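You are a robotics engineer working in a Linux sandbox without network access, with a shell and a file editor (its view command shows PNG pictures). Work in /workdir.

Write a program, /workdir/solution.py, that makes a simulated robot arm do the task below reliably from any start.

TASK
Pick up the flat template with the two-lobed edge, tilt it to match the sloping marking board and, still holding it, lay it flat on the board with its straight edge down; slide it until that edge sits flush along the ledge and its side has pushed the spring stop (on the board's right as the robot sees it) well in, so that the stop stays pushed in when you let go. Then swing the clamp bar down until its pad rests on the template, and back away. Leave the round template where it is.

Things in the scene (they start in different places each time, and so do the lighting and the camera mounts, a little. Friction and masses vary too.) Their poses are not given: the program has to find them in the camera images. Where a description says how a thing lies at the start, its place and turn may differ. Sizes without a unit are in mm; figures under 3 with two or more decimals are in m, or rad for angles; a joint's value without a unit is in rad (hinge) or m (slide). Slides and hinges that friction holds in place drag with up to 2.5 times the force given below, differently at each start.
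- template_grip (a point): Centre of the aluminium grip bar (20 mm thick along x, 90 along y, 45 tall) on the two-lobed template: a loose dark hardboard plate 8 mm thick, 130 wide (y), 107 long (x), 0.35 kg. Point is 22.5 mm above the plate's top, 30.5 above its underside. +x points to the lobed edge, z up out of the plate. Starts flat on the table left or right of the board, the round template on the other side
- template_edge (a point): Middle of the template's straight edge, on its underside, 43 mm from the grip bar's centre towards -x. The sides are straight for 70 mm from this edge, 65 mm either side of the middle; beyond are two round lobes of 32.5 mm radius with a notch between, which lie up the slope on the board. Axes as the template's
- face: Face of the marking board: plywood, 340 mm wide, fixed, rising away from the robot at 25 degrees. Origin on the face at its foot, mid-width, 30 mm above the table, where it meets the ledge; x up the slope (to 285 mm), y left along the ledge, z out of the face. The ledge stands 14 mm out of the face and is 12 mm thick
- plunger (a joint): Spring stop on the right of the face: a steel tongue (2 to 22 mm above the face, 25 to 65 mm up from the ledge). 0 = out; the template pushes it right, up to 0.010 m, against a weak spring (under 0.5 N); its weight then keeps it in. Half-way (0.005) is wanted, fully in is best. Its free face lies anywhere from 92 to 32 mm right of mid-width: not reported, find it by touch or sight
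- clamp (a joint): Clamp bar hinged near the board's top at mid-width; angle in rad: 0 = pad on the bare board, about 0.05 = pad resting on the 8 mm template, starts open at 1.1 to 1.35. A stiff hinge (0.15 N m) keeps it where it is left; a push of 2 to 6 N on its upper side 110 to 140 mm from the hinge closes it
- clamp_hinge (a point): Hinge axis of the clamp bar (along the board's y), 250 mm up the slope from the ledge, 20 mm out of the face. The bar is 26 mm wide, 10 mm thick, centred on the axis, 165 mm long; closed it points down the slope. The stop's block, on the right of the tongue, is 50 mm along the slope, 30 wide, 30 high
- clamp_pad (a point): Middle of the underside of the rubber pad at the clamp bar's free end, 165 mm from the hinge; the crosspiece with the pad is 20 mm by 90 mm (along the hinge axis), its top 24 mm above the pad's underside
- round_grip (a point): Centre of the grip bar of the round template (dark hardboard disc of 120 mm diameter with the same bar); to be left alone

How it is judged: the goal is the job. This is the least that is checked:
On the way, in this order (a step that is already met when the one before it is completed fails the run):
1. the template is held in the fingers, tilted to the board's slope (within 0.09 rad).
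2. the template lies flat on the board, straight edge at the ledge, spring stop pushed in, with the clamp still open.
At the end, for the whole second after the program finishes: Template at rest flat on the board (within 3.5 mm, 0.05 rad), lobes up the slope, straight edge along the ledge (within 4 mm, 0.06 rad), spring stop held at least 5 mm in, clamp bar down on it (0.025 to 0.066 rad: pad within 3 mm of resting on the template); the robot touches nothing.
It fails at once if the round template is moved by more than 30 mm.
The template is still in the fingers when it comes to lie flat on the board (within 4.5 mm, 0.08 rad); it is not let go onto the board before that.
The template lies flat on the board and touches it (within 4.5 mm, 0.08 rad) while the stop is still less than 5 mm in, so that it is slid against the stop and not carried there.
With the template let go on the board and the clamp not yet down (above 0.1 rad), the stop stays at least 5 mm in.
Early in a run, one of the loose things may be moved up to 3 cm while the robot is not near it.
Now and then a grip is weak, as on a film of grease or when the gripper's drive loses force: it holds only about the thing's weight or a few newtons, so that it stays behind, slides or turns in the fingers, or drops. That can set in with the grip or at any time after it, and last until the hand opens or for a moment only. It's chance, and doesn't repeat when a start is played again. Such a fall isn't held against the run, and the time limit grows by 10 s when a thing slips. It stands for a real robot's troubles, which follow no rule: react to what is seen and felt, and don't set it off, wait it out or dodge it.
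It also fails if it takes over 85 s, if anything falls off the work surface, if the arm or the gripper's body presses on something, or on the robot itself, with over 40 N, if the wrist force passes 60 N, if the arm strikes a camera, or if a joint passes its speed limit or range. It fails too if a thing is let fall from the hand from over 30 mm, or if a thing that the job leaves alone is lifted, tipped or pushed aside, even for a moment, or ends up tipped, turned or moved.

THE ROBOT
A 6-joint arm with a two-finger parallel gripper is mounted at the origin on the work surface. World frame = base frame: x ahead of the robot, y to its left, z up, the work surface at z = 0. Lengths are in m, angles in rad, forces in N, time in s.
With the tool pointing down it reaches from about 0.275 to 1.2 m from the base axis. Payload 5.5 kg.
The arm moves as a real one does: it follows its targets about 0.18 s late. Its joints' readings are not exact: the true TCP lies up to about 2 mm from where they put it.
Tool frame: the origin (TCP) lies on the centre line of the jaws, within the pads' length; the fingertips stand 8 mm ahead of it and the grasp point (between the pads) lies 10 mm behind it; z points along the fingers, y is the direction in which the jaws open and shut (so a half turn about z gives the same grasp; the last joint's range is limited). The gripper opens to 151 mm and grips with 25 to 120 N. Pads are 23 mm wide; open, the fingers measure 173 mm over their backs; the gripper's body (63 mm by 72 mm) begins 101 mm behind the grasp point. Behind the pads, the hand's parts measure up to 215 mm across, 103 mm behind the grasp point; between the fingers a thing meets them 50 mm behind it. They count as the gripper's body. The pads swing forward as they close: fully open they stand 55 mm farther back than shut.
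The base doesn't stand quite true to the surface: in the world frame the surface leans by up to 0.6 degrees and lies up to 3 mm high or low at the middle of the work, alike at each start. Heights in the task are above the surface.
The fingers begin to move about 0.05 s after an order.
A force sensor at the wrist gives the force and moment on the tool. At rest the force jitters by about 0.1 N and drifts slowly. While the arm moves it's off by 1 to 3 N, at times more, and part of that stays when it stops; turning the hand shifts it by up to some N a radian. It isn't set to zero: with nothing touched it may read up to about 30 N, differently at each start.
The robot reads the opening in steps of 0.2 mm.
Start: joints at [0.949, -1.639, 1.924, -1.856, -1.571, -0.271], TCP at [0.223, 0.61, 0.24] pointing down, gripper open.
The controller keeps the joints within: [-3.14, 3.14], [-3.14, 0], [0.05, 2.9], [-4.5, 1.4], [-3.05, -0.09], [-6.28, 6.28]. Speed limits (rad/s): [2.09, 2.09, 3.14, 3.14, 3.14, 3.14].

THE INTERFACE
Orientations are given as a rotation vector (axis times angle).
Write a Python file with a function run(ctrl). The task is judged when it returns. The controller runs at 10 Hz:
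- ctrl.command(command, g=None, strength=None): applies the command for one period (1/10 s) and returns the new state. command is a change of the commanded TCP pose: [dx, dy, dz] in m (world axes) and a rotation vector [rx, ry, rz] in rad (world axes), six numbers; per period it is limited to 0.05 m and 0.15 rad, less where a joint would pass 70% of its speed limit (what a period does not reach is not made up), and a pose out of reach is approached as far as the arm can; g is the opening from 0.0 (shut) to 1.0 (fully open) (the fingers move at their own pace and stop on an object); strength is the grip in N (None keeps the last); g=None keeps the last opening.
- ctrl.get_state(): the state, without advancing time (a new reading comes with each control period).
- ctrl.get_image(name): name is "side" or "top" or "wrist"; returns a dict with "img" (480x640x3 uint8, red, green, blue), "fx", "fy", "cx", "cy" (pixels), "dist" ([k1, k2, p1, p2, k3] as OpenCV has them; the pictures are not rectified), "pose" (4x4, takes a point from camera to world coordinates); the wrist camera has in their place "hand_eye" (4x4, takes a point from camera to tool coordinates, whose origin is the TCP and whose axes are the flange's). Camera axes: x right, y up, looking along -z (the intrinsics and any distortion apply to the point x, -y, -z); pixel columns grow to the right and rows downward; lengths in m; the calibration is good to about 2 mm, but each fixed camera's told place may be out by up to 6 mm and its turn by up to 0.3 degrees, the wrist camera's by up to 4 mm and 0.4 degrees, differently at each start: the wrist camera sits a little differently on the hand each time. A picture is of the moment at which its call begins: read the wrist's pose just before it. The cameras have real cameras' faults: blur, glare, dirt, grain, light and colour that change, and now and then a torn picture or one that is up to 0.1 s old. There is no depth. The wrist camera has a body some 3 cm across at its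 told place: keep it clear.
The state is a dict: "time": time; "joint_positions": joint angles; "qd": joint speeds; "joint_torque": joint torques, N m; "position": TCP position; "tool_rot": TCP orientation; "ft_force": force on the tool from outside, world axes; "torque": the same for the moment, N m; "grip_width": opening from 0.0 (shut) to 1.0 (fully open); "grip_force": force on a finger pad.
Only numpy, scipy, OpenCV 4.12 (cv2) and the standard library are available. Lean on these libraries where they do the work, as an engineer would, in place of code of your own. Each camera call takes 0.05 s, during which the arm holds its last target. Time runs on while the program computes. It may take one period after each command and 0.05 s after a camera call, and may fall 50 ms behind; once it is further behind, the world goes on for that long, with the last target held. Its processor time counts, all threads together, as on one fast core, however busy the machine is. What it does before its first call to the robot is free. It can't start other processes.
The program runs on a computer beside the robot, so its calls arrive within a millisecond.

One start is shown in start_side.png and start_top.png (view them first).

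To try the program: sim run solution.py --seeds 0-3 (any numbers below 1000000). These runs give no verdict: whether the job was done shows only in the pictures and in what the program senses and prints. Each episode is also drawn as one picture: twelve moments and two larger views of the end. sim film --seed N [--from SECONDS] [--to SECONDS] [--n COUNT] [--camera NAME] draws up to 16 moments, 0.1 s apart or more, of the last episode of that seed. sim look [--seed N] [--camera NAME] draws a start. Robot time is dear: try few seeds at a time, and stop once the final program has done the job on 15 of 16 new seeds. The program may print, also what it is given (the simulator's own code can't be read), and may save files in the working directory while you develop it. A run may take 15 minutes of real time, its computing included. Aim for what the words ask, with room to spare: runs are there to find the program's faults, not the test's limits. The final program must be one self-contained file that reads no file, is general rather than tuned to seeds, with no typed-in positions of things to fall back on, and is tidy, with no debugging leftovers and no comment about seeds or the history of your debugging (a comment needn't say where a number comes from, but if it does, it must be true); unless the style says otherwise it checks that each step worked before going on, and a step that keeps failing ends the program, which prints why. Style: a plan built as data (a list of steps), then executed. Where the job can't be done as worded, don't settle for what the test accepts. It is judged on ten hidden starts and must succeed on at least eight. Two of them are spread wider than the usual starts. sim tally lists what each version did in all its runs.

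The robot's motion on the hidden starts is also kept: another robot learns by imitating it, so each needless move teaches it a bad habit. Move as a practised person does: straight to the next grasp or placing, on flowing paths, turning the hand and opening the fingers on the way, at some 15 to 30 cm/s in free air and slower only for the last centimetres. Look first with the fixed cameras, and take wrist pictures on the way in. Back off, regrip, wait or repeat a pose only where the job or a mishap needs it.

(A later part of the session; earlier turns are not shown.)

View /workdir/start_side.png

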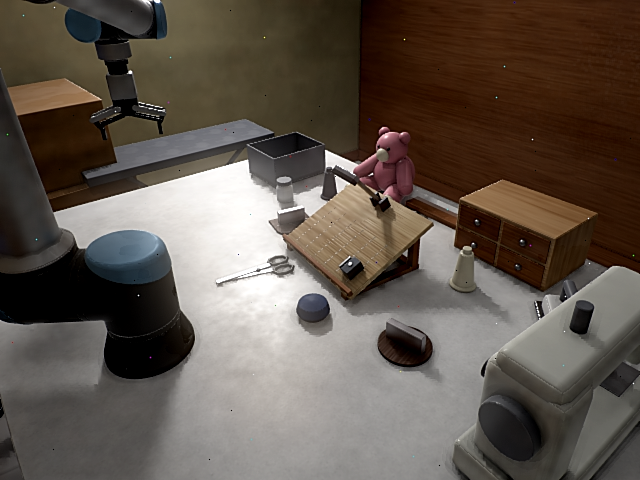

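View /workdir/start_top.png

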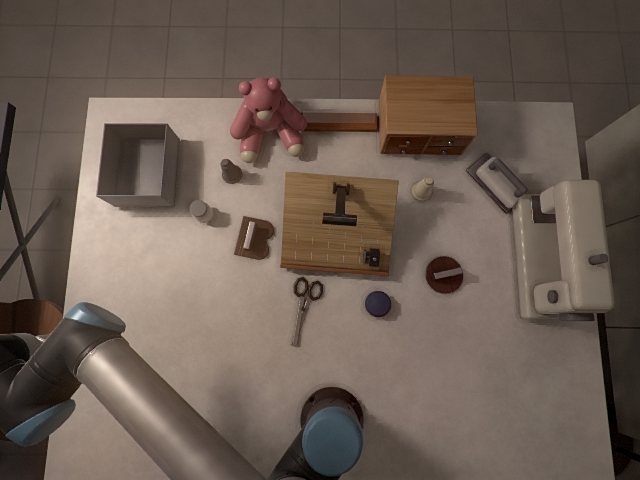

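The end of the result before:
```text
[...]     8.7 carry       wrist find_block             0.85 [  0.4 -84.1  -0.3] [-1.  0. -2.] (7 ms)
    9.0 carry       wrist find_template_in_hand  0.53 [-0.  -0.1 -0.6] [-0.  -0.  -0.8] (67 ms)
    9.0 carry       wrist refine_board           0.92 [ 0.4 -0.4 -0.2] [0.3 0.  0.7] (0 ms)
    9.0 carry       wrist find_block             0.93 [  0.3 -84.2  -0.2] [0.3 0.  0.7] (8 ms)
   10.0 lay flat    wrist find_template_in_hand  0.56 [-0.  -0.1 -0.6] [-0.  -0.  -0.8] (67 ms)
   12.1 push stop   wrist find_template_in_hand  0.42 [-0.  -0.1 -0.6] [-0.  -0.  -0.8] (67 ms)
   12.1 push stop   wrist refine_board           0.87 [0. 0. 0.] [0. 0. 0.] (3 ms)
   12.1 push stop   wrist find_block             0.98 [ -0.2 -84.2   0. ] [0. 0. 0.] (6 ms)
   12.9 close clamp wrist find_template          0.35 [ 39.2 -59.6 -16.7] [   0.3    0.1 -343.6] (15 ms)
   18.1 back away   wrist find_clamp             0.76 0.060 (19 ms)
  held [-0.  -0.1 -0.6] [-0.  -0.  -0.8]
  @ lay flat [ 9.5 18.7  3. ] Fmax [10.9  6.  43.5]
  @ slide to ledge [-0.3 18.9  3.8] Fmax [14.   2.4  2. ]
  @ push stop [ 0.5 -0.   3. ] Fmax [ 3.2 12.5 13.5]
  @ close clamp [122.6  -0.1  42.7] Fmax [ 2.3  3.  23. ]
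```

```bash
cd /workdir; for s in 0 1; do python3 dev/an.py $s -a | grep -B7 -A14 -m1 "[0-9] lay flat  *cmd"; done
cat > dev/t4.py <<'E'
import sys; sys.path.insert(0,'dev')
from show import *
ims=[]
for sd in range(4):
    L=pickle.load(open(f'data/r{sd}.pk','rb'))
    for name in ('push stop','close clamp','back away'):
        i=[k for k,s in enumerate(L['shots']) if s[3]==name][0]; v=mk(L['shots'][i])
        cv2.drawContours(v.im,cv2.findContours(v.clear,cv2.RETR_LIST,cv2.CHAIN_APPROX_SIMPLE)[0],-1,(255,0,0),1)
        for j,n,r,t in L['fits']:
            if j==i and 'templ' in n: draw(v,PLATE,r[1],(0,255,0))
        ims.append(v.im)
cv2.imwrite('pics/m0.png',np.vstack([np.hstack(ims[r:r+3]) for r in range(0,12,3)]))
E
python3 dev/t4.py
```

View /workdir/pics/m0.png

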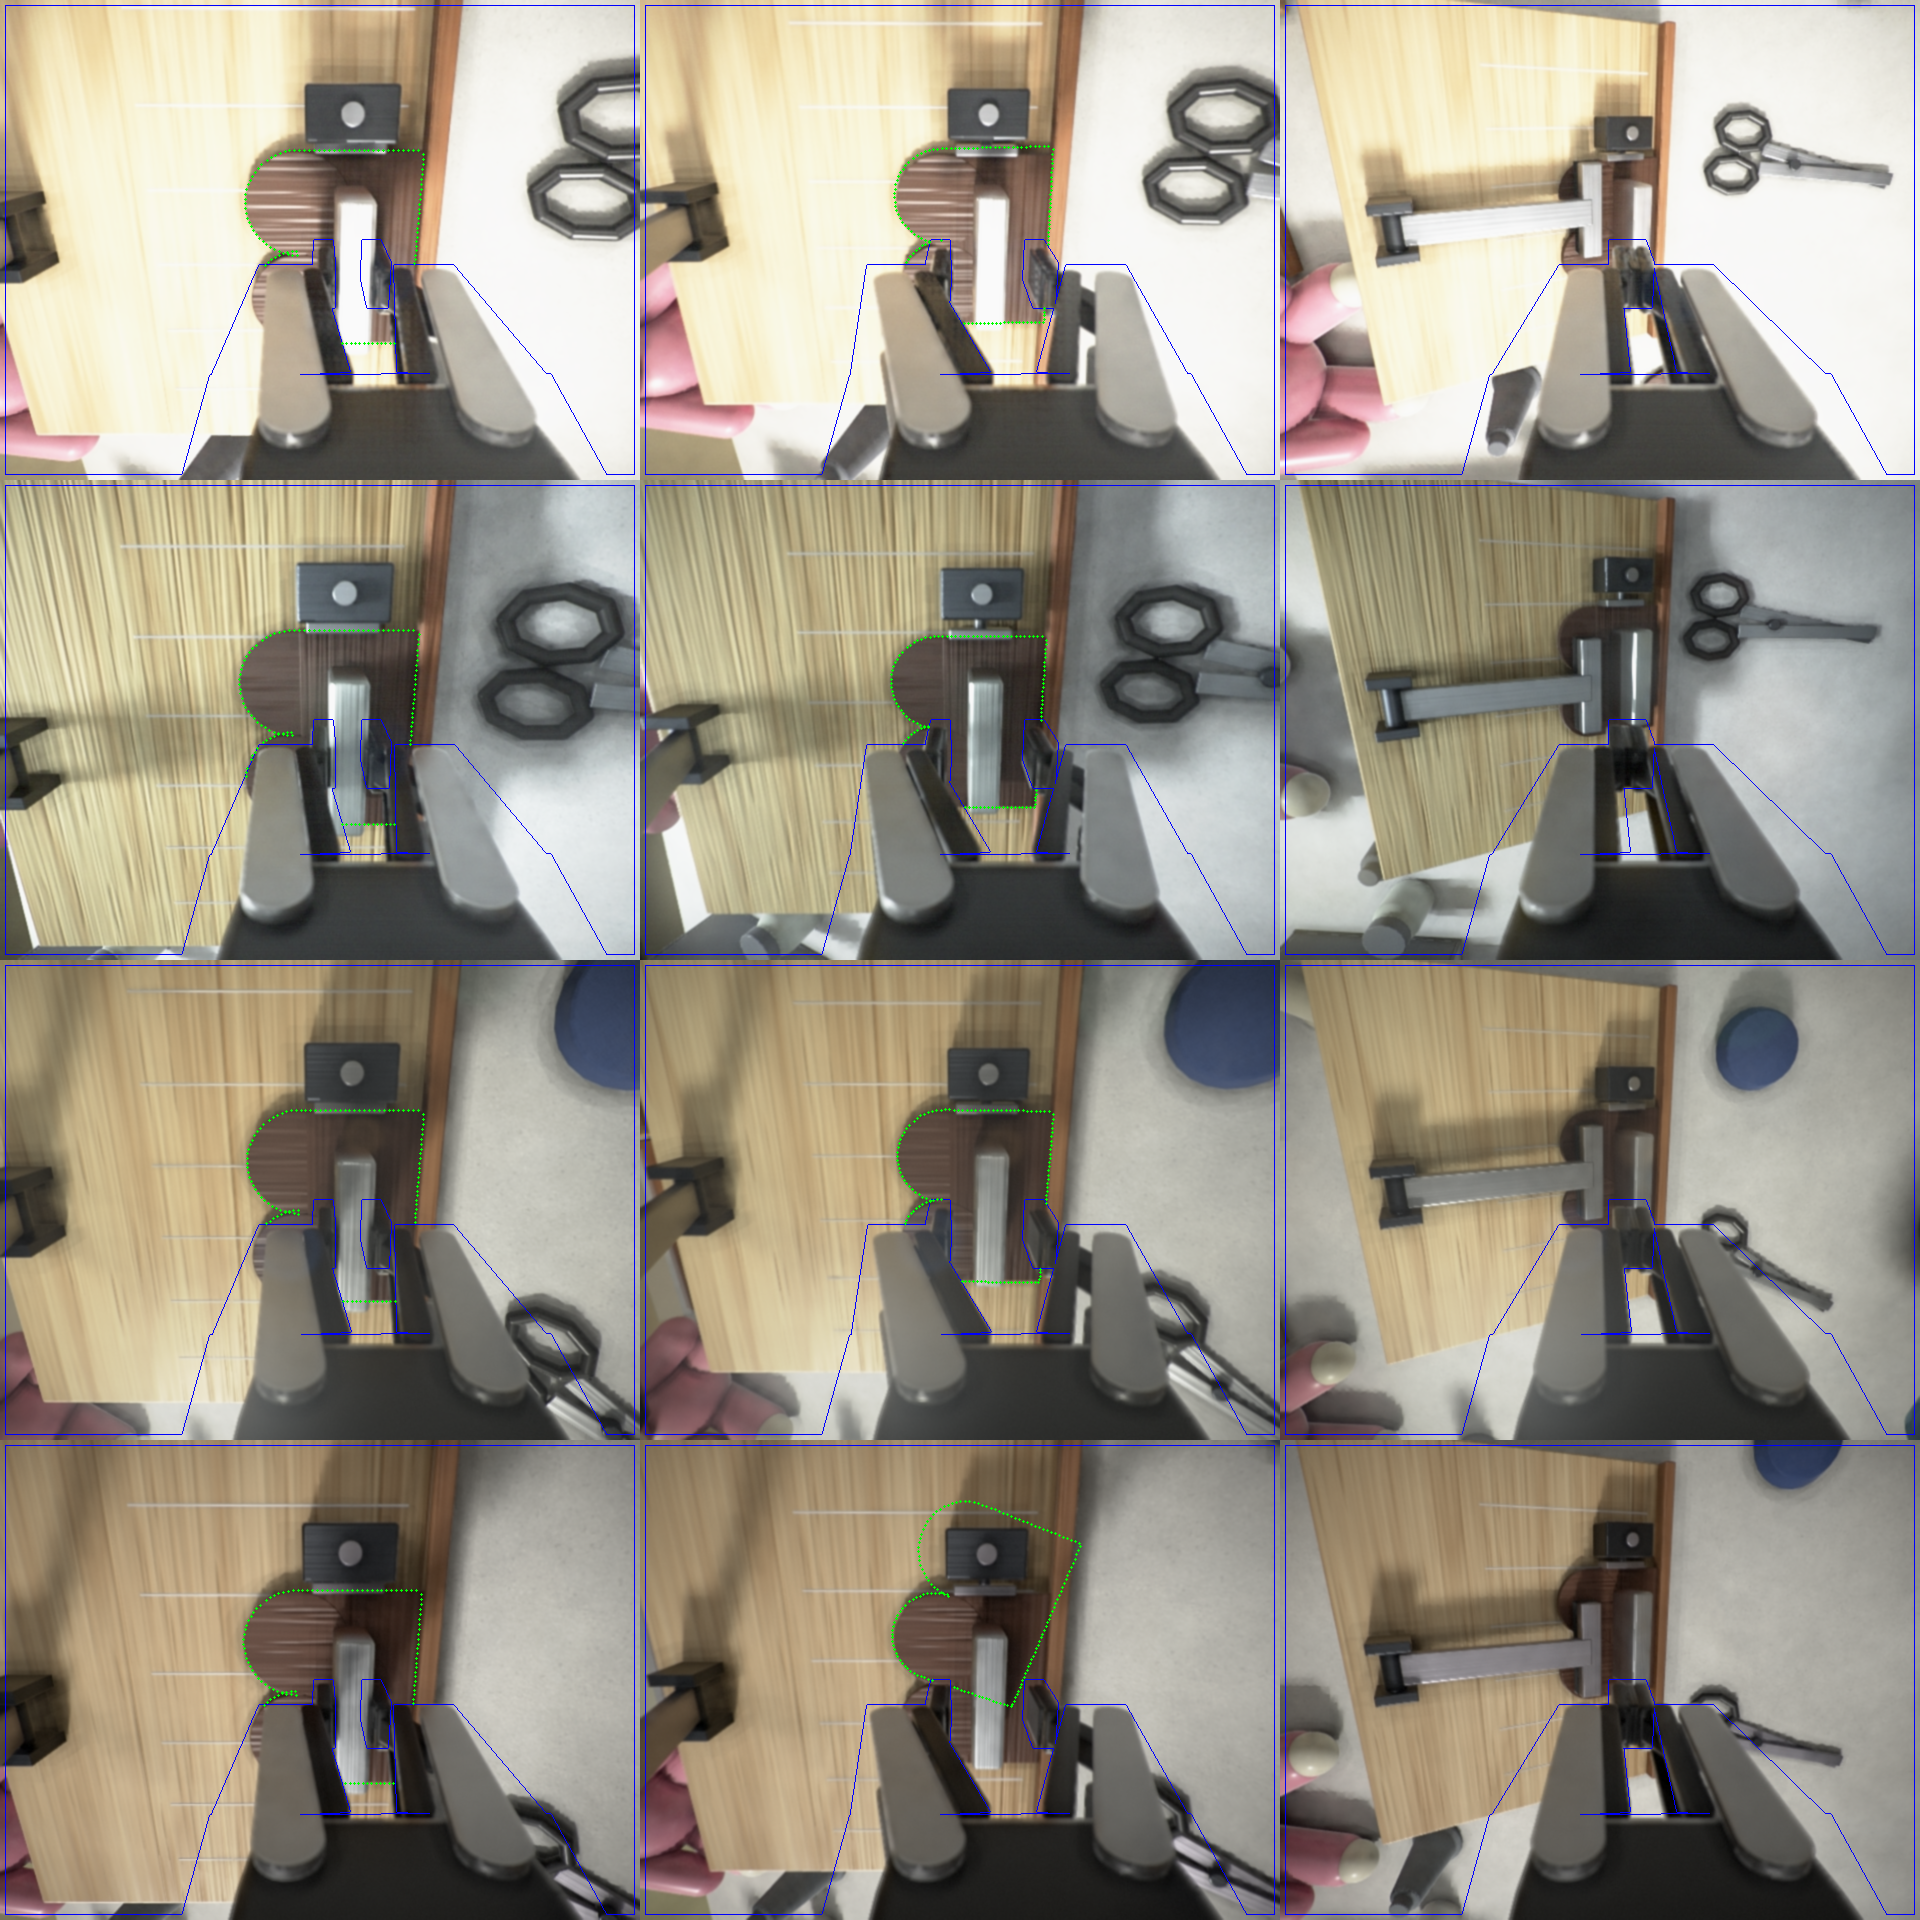

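```bash
cd /workdir; for s in 0 1; do python3 dev/an.py $s -a | grep  " cmd " | grep -B7 -A48 -m1 "lay flat"; done
cat > dev/t4.py <<'E'
import sys; sys.path.insert(0,'dev')
from show import *
ims=[]
for sd in sys.argv[1:]:
    L=pickle.load(open(f'data/r{sd}.pk','rb')); j=L['marks'][-1][3]
    for name in ('lay flat','push stop','close clamp','back away'):
        ii=[k for k,s in enumerate(L['shots']) if s[3]==name and s[0]=='wrist']
        if not ii: ims.append(np.zeros((300,400,3),np.uint8)); continue
        v=mk(L['shots'][ii[-1]])
        r=.00025; P=j['board']@pose((.09,j['block']-.04,.022))
        H=v.P@P[:,[0,1,3]]@[[-r,0,0],[0,r,0],[0,0,1]]
        im=cv2.warpPerspective(v.im,H,(440,300),flags=cv2.INTER_CUBIC|cv2.WARP_INVERSE_MAP)[:,40:].copy()
        im=np.clip(im*(130/im.mean()),0,255).astype(np.uint8)
        cv2.putText(im,sd+' '+name,(5,20),0,.6,(0,0,255),2); ims.append(im)
cv2.imwrite('pics/m0.png',np.vstack([np.hstack(ims[r:r+4]) for r in range(0,len(ims),4)]))
E
python3 dev/t4.py 0 1 2 3
```

View /workdir/pics/m0.png

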